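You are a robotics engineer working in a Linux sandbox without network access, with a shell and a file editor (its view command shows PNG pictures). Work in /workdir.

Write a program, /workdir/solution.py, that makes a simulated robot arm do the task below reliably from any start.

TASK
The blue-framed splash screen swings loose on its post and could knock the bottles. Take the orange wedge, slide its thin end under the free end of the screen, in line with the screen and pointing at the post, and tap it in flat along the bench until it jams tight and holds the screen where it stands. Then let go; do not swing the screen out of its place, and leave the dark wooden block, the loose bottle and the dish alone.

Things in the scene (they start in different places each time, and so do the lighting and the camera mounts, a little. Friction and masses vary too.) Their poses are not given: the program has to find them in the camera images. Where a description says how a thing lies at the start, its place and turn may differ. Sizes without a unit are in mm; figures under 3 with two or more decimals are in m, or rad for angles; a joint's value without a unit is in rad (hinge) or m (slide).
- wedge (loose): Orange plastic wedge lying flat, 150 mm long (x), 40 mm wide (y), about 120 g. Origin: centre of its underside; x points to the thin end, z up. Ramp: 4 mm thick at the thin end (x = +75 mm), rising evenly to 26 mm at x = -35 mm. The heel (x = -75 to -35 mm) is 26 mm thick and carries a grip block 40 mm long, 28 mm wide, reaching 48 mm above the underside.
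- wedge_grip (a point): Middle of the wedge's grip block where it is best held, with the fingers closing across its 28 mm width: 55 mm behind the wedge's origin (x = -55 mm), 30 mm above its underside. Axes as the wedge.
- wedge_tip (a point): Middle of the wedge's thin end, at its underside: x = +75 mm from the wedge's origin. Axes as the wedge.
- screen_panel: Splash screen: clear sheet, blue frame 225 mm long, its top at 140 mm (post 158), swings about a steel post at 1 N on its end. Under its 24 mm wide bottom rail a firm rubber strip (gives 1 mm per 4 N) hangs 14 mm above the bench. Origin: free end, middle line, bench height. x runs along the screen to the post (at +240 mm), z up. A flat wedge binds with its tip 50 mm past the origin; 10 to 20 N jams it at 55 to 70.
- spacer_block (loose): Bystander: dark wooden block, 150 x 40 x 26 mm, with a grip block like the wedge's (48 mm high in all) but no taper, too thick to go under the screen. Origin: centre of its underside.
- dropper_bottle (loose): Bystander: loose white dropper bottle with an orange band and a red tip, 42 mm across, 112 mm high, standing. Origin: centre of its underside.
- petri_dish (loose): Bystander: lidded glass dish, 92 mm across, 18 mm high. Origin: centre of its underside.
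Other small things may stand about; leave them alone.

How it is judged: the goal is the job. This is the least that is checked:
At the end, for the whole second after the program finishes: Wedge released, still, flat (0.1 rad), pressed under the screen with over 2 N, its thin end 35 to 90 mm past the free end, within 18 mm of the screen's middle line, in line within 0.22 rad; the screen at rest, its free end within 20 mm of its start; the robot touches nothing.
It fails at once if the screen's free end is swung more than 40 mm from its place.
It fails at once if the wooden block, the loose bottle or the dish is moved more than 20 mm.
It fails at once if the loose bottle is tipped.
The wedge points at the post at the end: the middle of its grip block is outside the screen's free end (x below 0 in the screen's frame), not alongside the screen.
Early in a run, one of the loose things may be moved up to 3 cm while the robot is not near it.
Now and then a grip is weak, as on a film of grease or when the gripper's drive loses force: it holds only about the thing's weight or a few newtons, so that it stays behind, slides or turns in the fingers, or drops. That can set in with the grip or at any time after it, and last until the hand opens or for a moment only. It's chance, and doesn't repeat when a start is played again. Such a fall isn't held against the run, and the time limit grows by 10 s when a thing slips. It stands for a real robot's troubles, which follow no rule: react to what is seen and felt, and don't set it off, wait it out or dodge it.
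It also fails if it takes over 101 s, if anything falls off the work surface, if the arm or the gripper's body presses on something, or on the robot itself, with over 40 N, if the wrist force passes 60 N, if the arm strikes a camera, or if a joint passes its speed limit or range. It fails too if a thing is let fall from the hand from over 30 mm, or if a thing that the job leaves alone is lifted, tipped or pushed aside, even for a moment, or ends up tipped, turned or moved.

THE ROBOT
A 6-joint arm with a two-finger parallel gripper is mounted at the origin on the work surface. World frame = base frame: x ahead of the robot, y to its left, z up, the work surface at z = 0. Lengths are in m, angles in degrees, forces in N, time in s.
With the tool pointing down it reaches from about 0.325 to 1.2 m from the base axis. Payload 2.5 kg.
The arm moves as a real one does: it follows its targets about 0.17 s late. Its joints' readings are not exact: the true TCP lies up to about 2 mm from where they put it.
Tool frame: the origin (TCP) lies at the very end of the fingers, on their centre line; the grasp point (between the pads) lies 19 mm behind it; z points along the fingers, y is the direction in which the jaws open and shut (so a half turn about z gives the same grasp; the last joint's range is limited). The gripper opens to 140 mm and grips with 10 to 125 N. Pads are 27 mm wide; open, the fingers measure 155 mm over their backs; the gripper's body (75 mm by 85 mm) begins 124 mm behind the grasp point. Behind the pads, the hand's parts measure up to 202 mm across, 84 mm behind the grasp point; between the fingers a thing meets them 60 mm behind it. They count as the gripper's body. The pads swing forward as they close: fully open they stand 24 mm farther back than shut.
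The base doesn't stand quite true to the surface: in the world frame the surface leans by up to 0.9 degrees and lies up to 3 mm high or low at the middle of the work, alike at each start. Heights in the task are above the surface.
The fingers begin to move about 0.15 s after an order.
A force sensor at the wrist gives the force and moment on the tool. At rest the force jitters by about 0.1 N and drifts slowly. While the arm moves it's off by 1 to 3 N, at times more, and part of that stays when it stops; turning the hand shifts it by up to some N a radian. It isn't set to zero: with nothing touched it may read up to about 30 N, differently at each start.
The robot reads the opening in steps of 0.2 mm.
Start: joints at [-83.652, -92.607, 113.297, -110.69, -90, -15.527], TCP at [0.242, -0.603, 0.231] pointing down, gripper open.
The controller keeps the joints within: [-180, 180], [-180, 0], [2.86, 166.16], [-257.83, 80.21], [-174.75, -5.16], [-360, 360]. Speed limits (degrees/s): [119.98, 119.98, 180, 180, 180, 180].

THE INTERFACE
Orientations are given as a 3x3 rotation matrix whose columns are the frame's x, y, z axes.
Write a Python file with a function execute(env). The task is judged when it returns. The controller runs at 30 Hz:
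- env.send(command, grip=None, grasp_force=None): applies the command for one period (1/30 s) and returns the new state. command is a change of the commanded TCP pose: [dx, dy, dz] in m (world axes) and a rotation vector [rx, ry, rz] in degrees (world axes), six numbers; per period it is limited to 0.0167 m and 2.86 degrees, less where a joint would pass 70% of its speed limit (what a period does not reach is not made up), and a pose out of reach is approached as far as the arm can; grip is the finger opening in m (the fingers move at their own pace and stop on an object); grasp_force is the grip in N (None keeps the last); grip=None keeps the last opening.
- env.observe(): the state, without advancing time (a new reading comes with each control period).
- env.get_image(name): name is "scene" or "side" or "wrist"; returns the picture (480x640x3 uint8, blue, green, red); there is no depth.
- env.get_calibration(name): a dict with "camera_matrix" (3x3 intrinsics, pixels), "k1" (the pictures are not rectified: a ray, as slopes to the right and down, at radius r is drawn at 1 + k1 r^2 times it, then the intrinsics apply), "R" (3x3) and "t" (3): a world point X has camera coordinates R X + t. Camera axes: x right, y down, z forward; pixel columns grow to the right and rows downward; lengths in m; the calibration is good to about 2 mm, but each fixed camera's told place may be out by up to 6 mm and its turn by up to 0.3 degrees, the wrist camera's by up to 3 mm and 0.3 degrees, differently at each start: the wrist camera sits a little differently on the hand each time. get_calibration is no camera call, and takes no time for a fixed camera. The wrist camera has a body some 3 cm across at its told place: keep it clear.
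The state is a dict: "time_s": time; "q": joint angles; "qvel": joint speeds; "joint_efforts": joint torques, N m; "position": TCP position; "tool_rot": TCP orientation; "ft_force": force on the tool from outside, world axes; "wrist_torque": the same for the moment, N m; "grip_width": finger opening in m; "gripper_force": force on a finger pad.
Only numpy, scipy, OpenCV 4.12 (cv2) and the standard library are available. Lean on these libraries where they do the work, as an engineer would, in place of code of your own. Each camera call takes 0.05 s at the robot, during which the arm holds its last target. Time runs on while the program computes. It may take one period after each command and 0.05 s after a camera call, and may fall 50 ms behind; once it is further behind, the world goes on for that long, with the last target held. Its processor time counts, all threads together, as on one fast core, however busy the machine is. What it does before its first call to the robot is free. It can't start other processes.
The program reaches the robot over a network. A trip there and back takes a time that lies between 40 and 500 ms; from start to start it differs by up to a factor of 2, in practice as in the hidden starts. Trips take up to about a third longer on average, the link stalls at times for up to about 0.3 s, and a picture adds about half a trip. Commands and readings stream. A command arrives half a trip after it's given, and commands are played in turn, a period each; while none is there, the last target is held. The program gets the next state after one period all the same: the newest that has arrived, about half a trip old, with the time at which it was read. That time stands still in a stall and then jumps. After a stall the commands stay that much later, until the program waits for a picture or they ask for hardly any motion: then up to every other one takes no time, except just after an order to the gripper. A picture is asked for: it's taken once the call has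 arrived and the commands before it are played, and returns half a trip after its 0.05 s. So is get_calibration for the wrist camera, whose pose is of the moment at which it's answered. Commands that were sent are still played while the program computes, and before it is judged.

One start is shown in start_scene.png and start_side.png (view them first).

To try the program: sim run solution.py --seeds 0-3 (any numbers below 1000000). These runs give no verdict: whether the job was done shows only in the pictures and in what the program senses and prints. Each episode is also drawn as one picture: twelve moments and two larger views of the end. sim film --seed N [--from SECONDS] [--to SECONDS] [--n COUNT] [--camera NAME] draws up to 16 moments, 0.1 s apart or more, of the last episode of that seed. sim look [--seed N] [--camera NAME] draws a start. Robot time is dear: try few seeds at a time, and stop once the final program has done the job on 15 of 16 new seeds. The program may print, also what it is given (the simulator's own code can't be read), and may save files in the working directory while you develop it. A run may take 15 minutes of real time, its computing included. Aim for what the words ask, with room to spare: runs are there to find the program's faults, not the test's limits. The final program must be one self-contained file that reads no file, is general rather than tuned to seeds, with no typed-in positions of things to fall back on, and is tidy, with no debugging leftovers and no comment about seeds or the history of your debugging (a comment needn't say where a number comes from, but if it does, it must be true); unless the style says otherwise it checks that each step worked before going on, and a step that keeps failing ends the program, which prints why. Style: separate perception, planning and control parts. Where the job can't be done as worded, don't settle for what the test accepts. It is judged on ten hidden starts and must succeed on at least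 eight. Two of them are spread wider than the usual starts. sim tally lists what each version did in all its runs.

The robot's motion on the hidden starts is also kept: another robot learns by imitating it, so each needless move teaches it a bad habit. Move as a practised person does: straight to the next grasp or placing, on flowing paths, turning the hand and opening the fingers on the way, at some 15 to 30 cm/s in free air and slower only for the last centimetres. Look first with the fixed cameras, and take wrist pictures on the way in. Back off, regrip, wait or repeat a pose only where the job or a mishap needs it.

View /workdir/start_scene.png

View /workdir/start_side.png

```bash
cd /workdir; ls -la; sim --help; nproc; python3 -c "import cv2,scipy,numpy;print(cv2.__version__,scipy.__version__,numpy.__version__)"
```

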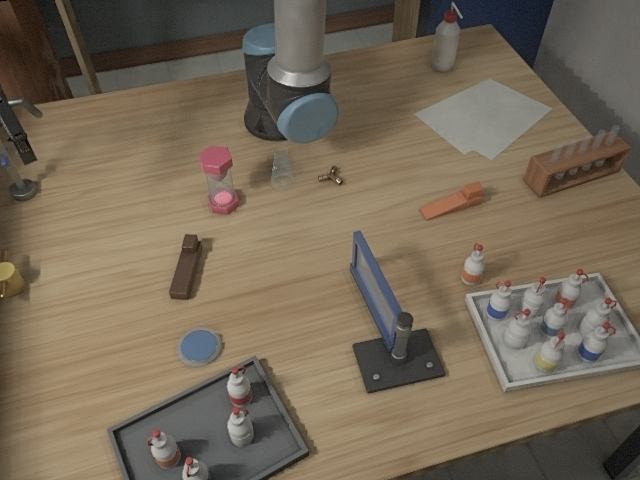

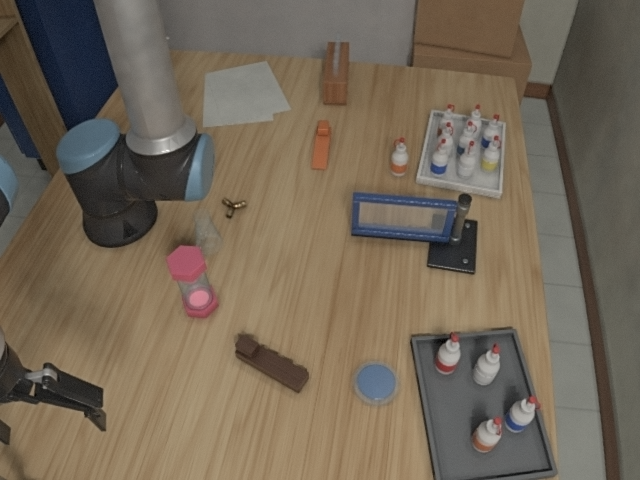

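```text
total 784
drwxr-xr-x  3 agent agent   4096 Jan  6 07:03 .
drwxr-xr-x 23 root  root    4096 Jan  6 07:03 ..
drwxr-xr-x  2 agent agent   4096 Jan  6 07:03 pics
-rw-r--r--  1 agent agent 401723 Jan  1  1970 start_scene.png
-rw-r--r--  1 agent agent 383446 Jan  1  1970 start_side.png
usage: sim [-h] {run,look,film,tally} ...

positional arguments:
  {run,look,film,tally}

options:
  -h, --help            show this help message and exit
4
4.12.0 1.16.1 2.3.5
```

```bash
cd /workdir; sim run -h; sim look -h; sim film -h; sim tally -h; for s in 0 1 2; do sim look --seed $s; done; ls pics
```

```text
usage: sim run [-h] [--seeds SEEDS] [--film] program

positional arguments:
  program

options:
  -h, --help     show this help message and exit
  --seeds SEEDS
  --film
usage: sim look [-h] [--seed SEED] [--camera CAMERA]

options:
  -h, --help       show this help message and exit
  --seed SEED
  --camera CAMERA
usage: sim film [-h] [--seed SEED] [--from START] [--to STOP] [--n N]
                [--camera CAMERA]

options:
  -h, --help       show this help message and exit
  --seed SEED
  --from START
  --to STOP
  --n N
  --camera CAMERA
usage: sim tally [-h] [program]

positional arguments:
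  program

options:
  -h, --help  show this help message and exit
picture: /workdir/pics/look_1.png
picture: /workdir/pics/look_2.png
picture: /workdir/pics/look_3.png
look_1.png
look_2.png
look_3.png
```

View /workdir/pics/look_1.png

View /workdir/pics/look_2.png

View /workdir/pics/look_3.png

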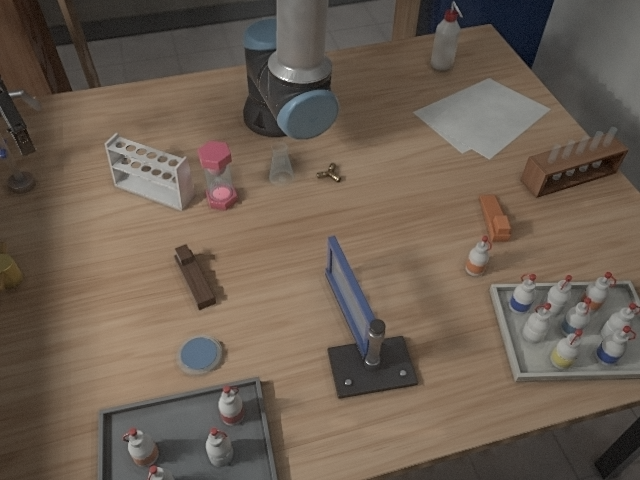

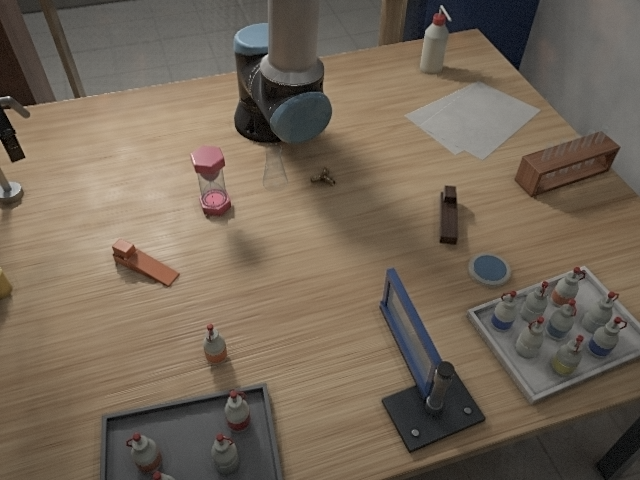

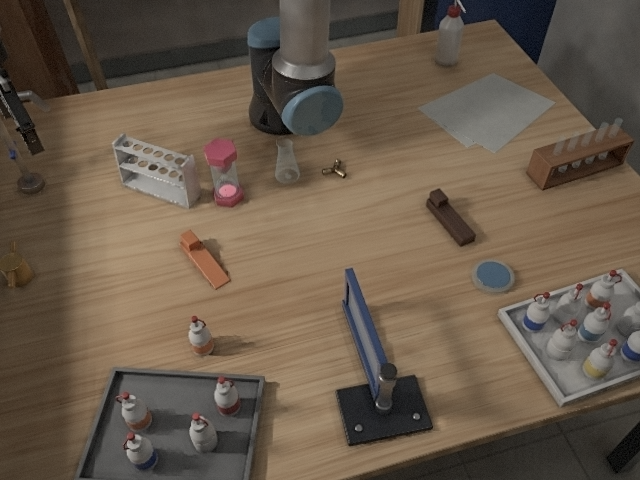

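```bash
cd /workdir; mkdir -p data; cat > probe.py <<'E'
import numpy as np, pickle, os, time
def execute(env):
    d={}
    d['s0']=env.observe()
    for n in ('scene','side','wrist'):
        d[n]=env.get_image(n); d[n+'_cal']=env.get_calibration(n)
        print(n, env.observe()['time_s'])
    k=len([f for f in os.listdir('/workdir/data') if f.startswith('p')])
    pickle.dump(d,open('/workdir/data/p%03d_%d.pkl'%(k,os.getpid()),'wb'))
    if k<2:
        np.set_printoptions(precision=4,suppress=True)
        print(d['s0']); 
        for n in ('scene','side','wrist'): print(n,d[n+'_cal'])
E
time sim run probe.py --seeds 0-1; ls data
```

```text
seed 0: ran (3.13 s)
  peaks (forces smoothed over 0.04 s; joint_speed as a share of its limit): {'wrist_N': 0.04, 'joint_speed': 0.0}
  printed:
    scene 0.3417
    side 0.8667
    wrist 1.65
    {'time_s': 0.0, 'q': array([ -83.653 ,  -92.6078,  113.2989, -110.6893,  -90.0003,  -15.5303]), 'qvel': array([ 0.0402, -0.0276, -0.0771, -0.0389, -0.0895,  0.0039]), 'joint_efforts': array([ -0.2771, -39.0782, -44.9284,  -4.3123,  -0.0054,   0.0085]), 'position': array([ 0.2422, -0.6032,  0.2312]), 'tool_rot': array([[ 0.3726, -0.928 , -0.    ],
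           [-0.928 , -0.3726,  0.    ],
           [-0.    , -0.    , -1.    ]]), 'ft_force': array([  3.8982,   7.5762, -12.6955]), 'wrist_torque': array([ 0.2467, -0.0136,  0.0684]), 'gripper_force': 0.0, 'grip_width': 0.13991900000000002}
    scene {'camera_matrix': array([[599.594 ,   0.    , 316.6754],
           [  0.    , 599.594 , 243.1497],
           [  0.    ,   0.    ,   1.    ]]), 'k1': 0.05615056121198029, 'R': array([[ 0.2801,  0.9599,  0.015 ],
           [ 0.7334, -0.2039, -0.6485],
           [-0.6194,  0.1927, -0.7611]]), 't': array([-0.1169, -0.3527,  1.7205])}
    side {'camera_matrix': array([[522.7241,   0.    , 326.3229],
           [  0.    , 522.7241, 234.8227],
           [  0.    ,   0.    ,   1.    ]]), 'k1': -0.1575294861236288, 'R': array([[ 0.9773,  0.2116,  0.0036],
           [ 0.1612, -0.7333, -0.6605],
           [-0.1372,  0.6461, -0.7508]]), 't': array([-0.5072, -0.0842,  1.2733])}
    wrist {'camera_matrix': array([[426.0631,   0.    , 317.7098],
           [  0.    , 426.0631, 235.073 ],
           [  0.    ,   0.    ,   1.    ]]), 'k1': -0.07915393992547994, 'R': array([[-0.9277, -0.3732, -0.0005],
           [-0.3643,  0.9052,  0.219 ],
           [-0.0813,  0.2033, -0.9757]]), 't': array([-0.0084,  0.6065,  0.6036])}
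seed 1: ran (4.03 s)
  peaks (forces smoothed over 0.04 s; joint_speed as a share of its limit): {'wrist_N': 0.04, 'joint_speed': 0.0}
  printed:
    scene 0.4917
    side 1.2667
    wrist 2.5167
    {'time_s': 0.0, 'q': array([ -83.6516,  -92.6065,  113.2969, -110.6907,  -89.9998,  -15.5264]), 'qvel': array([-0.0257,  0.0189, -0.063 , -0.0032,  0.094 ,  0.0871]), 'joint_efforts': array([ -0.2726, -39.1057, -44.918 ,  -4.3092,   0.0178,   0.0196]), 'position': array([ 0.2422, -0.6032,  0.2312]), 'tool_rot': array([[ 0.3726, -0.928 ,  0.    ],
           [-0.928 , -0.3726, -0.    ],
           [ 0.    , -0.    , -1.    ]]), 'ft_force': array([ 1.1514, -7.1628, -3.2721]), 'wrist_torque': array([0.0255, 0.0041, 0.0117]), 'gripper_force': 0.0, 'grip_width': 0.13991900000000002}
    scene {'camera_matrix': array([[599.594 ,   0.    , 316.6754],
           [  0.    , 599.594 , 243.1497],
           [  0.    ,   0.    ,   1.    ]]), 'k1': 0.05615056121198029, 'R': array([[ 0.3078,  0.9513,  0.0177],
           [ 0.7151, -0.2191, -0.6637],
           [-0.6275,  0.217 , -0.7478]]), 't': array([-0.1401, -0.348 ,  1.7014])}
    side {'camera_matrix': array([[522.7241,   0.    , 326.3229],
           [  0.    , 522.7241, 234.8227],
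           [  0.    ,   0.    ,   1.    ]]), 'k1': -0.1575294861236288, 'R': array([[ 0.9825,  0.1853, -0.0213],
           [ 0.1268, -0.7475, -0.652 ],
           [-0.1367,  0.6379, -0.7579]]), 't': array([-0.5107, -0.0592,  1.275 ])}
    wrist {'camera_matrix': array([[426.0631,   0.    , 317.7098],
           [  0.    , 426.0631, 235.073 ],
           [  0.    ,   0.    ,   1.    ]]), 'k1': -0.07915393992547994, 'R': array([[-0.9277, -0.3732, -0.0005],
           [-0.3643,  0.9052,  0.219 ],
           [-0.0813,  0.2033, -0.9757]]), 't': array([-0.0084,  0.6065,  0.6036])}
2 run
p000_1035.pkl
p001_1036.pkl

real	0m5.781s
user	0m0.028s
sys	0m0.028s
```

```bash
cd /workdir; sed -i "s/for n in ('scene','side','wrist'):$/for n in ('scene','side'):/" probe.py; sim run probe.py --seeds 2-13 | grep seed; ls data; cat > v.py <<'E'
import pickle,glob,cv2,numpy as np
np.set_printoptions(precision=4,suppress=True)
fs=sorted(glob.glob('data/p*.pkl'));D=[pickle.load(open(f,'rb')) for f in fs]
d=D[0];c=d['wrist_cal'];C=-c['R'].T@c['t'];Rt=d['s0']['tool_rot']
print(Rt.T@(C-d['s0']['position']));print(Rt.T@c['R'].T)
for n in('scene','side'):
    c=d[n+'_cal'];print(-c['R'].T@c['t'])
    im=[x[n] for x in D[2:14]]
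    cv2.imwrite(f'pics/all_{n}.png',np.vstack([np.hstack(im[i:i+3]) for i in range(0,12,3)]))
cv2.imwrite('pics/w.png',np.hstack([D[0]['wrist'],D[1]['wrist']]))
E
python3 v.py
```

```text
seed 2: ran (2.64 s)
seed 3: ran (2.88 s)
seed 4: ran (2.66 s)
seed 5: ran (2.38 s)
seed 6: ran (2.89 s)
seed 7: ran (2.8 s)
seed 8: ran (2.43 s)
seed 9: ran (2.28 s)
seed 10: ran (2.26 s)
seed 11: ran (2.51 s)
seed 12: ran (2.48 s)
seed 13: ran (2.72 s)
p000_1035.pkl
p001_1036.pkl
p002_1326.pkl
p003_1327.pkl
p004_1325.pkl
p005_1328.pkl
p006_1661.pkl
p007_1670.pkl
p008_1667.pkl
p009_1664.pkl
p010_1997.pkl
p011_2000.pkl
p012_2006.pkl
p013_2003.pkl
[ 0.0739  0.0081 -0.2249]
[[ 0.0007 -0.9757 -0.2189]
 [ 1.      0.0008 -0.0003]
 [ 0.0005 -0.2189  0.9757]]
[ 1.3571 -0.2912  1.0824]
[ 0.6839 -0.7771  0.9022]
```

View /workdir/pics/all_scene.png

View /workdir/pics/all_side.png

View /workdir/pics/w.png

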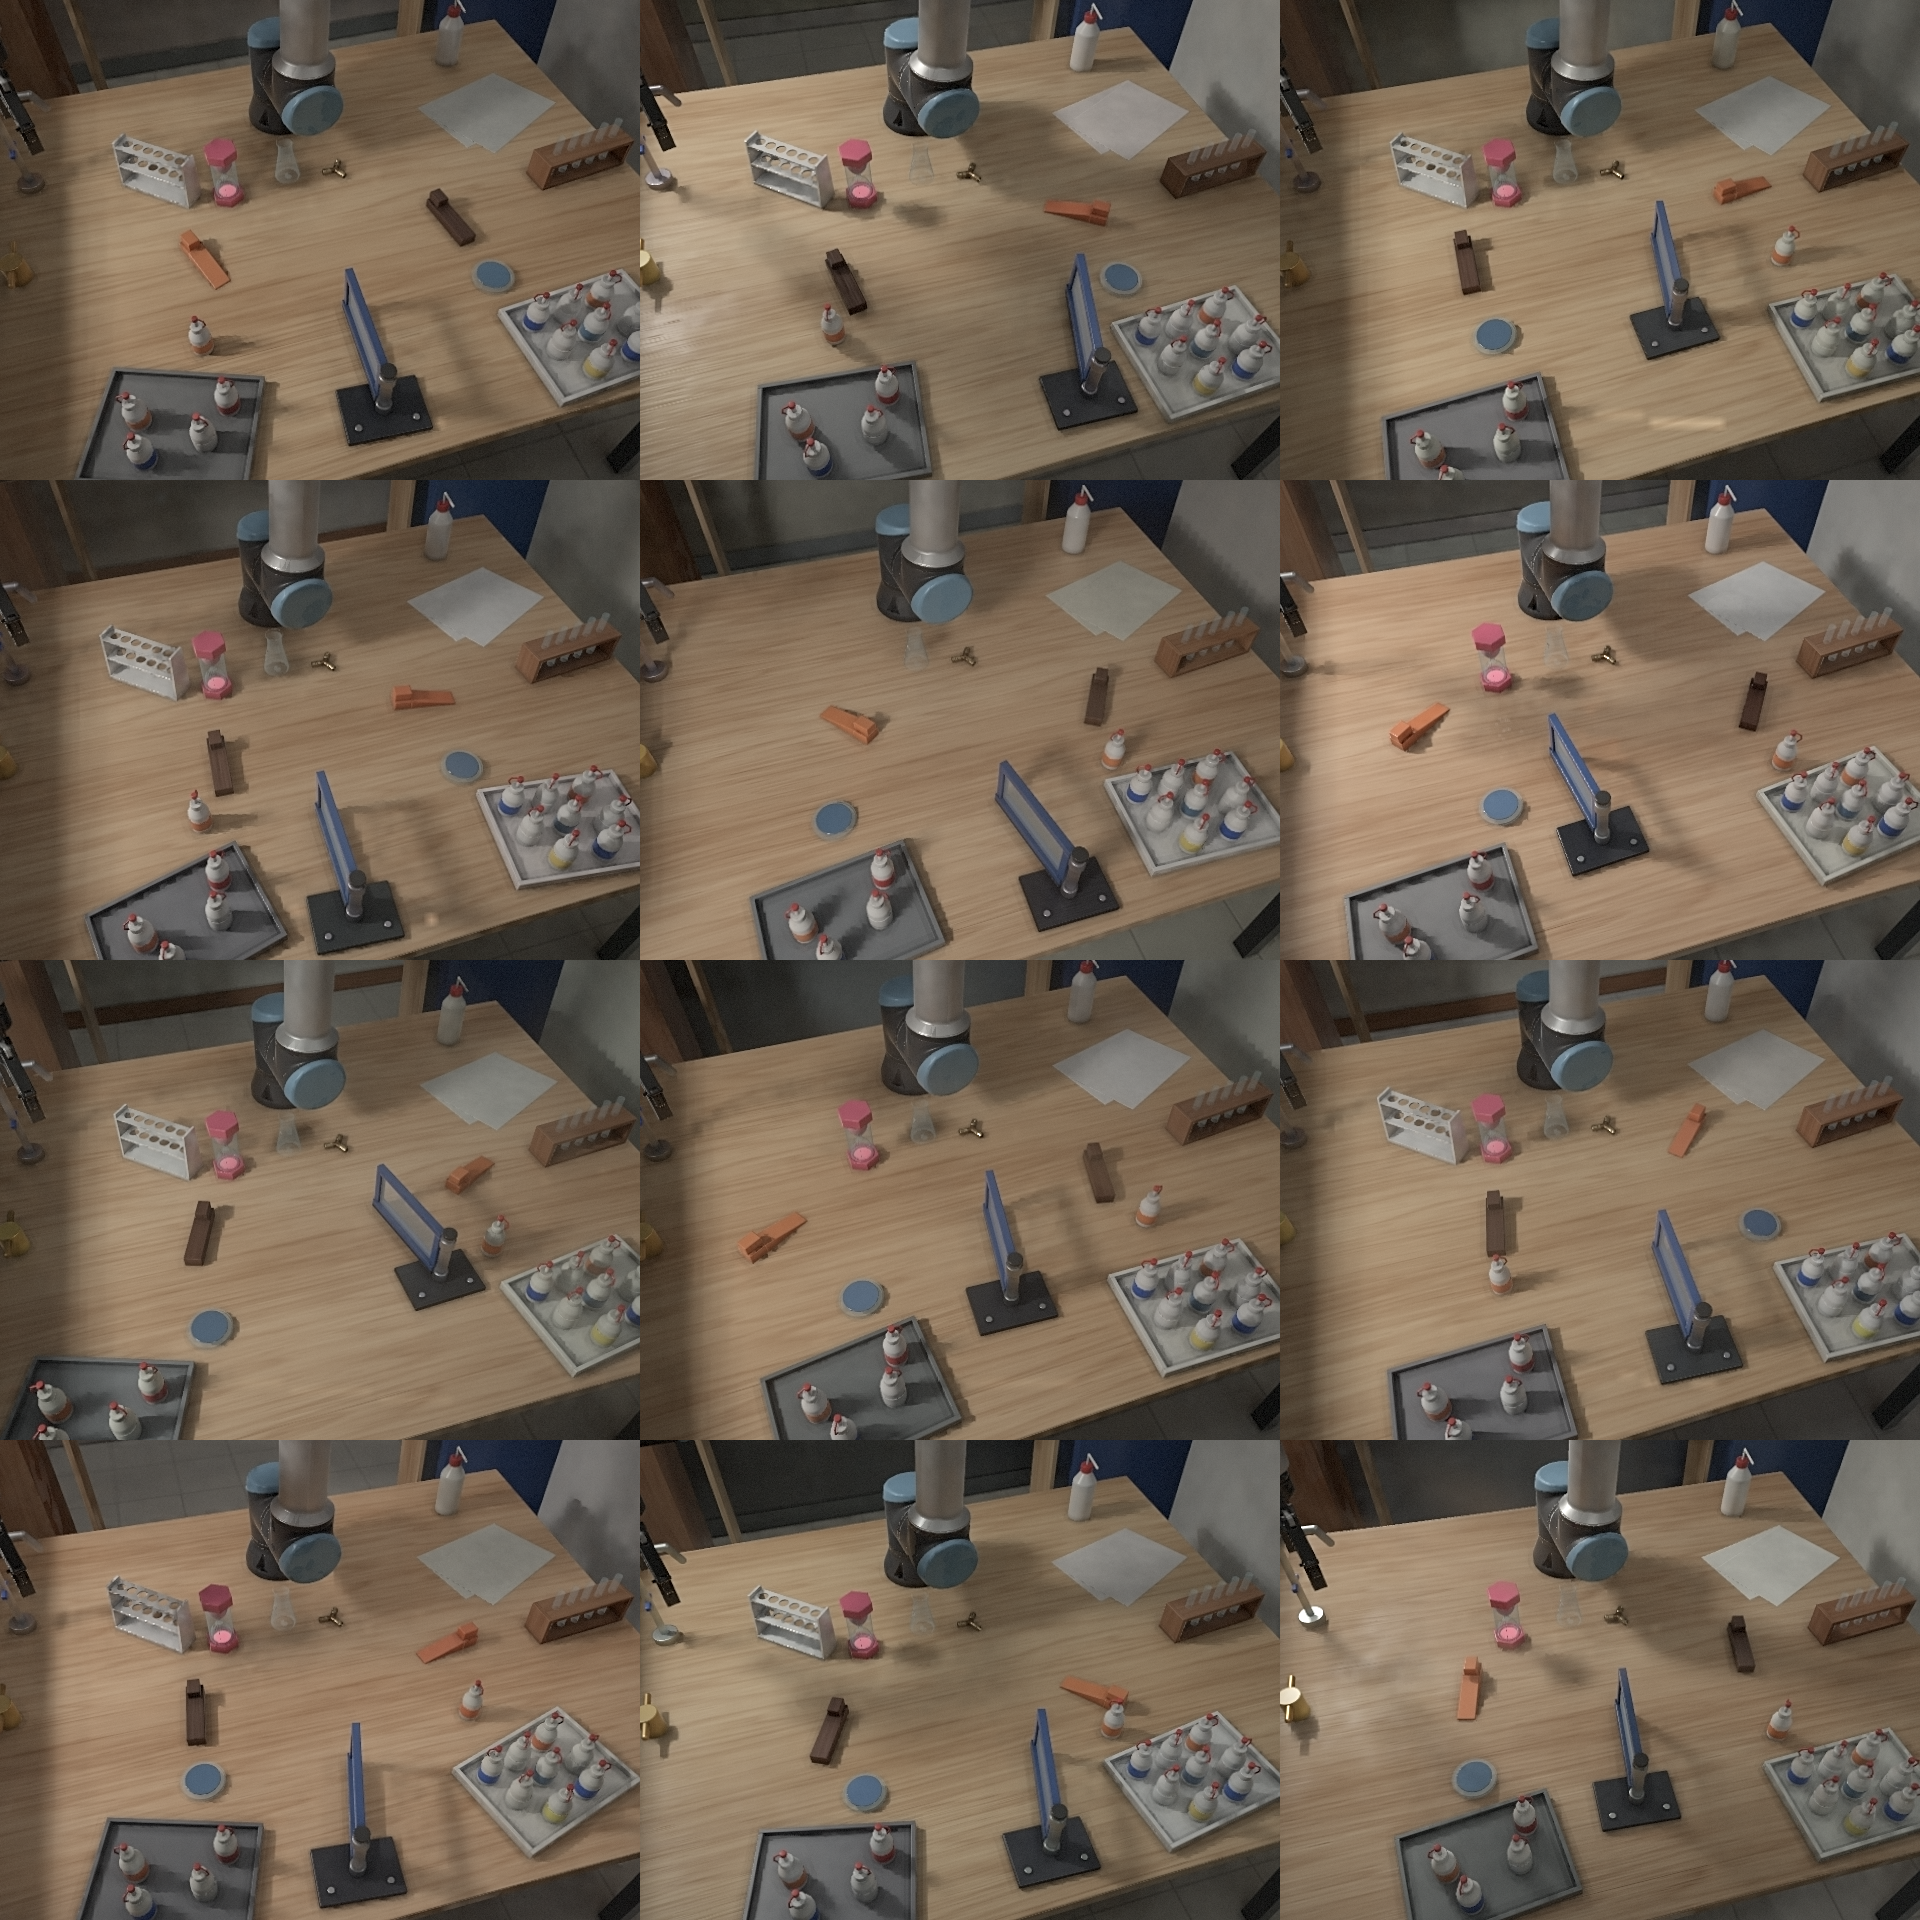

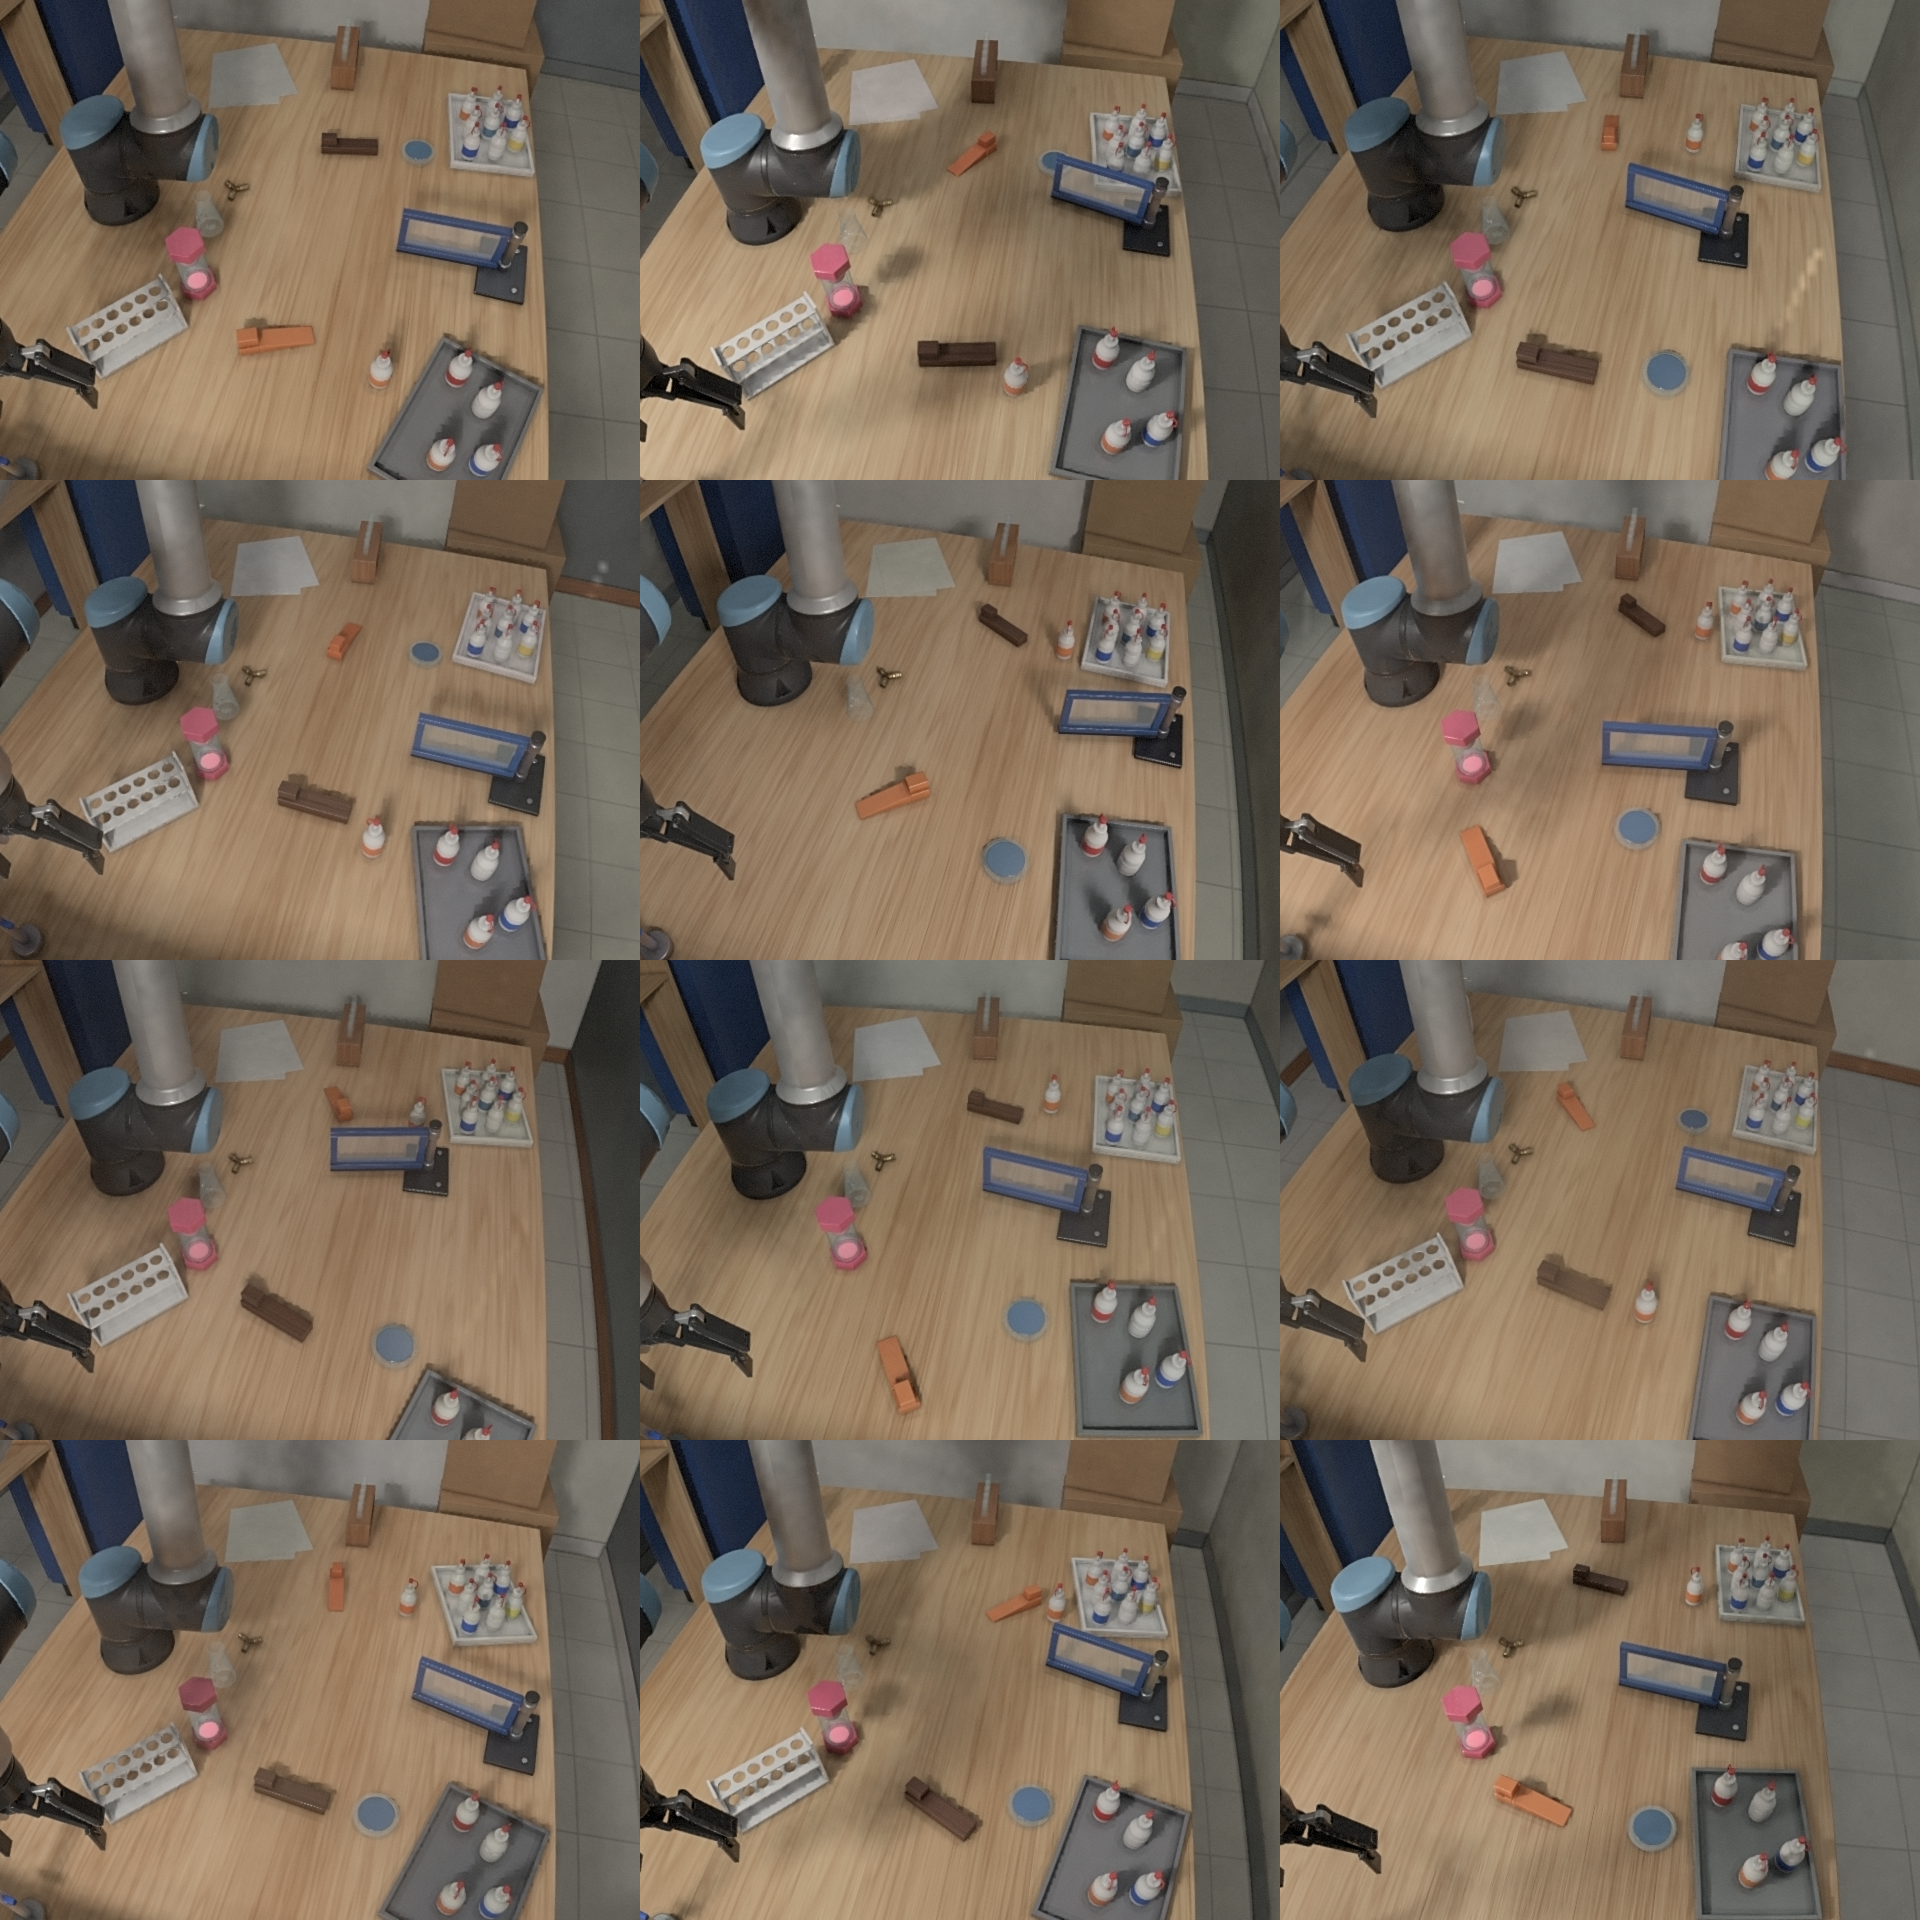

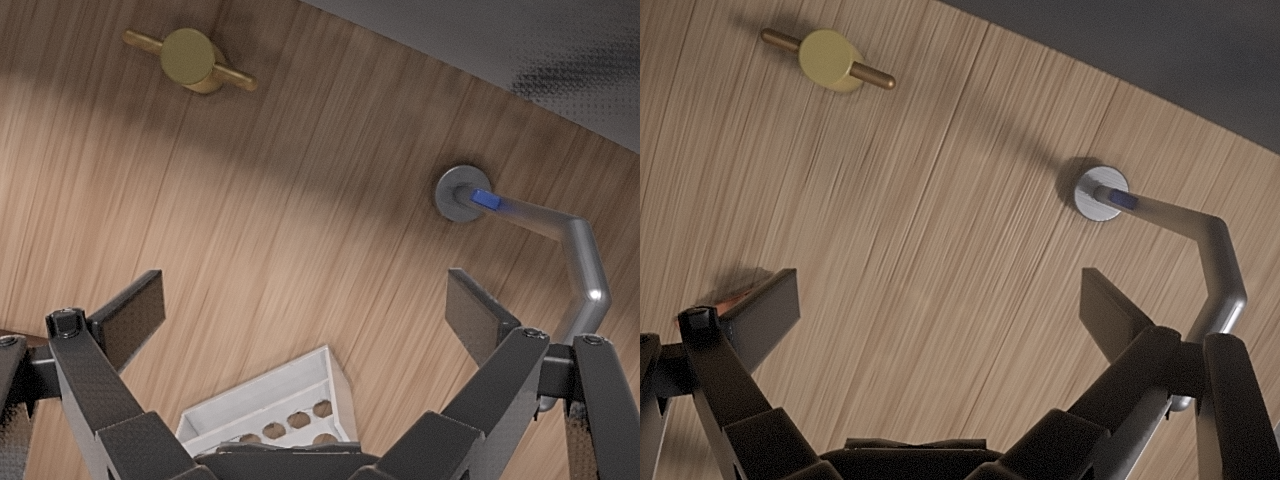

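```bash
cd /workdir; cat > v.py <<'E'
import pickle,glob,cv2,numpy as np
fs=sorted(glob.glob('data/p*.pkl'));D=[pickle.load(open(f,'rb')) for f in fs]
def z(im,x,y,w=160,h=120,s=5): return cv2.resize(im[y:y+h,x:x+w],None,fx=s,fy=s,interpolation=cv2.INTER_CUBIC)
a=np.hstack([z(D[7]['side'],310,220),z(D[6]['scene'],335,275)])
b=np.hstack([z(D[6]['side'],200,280,96,72,25/3),z(D[7]['scene'],95,205,96,72,25/3)])
c=np.hstack([z(D[2]['side'],385,190),z(D[11]['scene'],290,275)])
cv2.imwrite('pics/z.png',np.clip(np.vstack([a,b,c])*1.3,0,255).astype(np.uint8))
E
python3 v.py
```

View /workdir/pics/z.png

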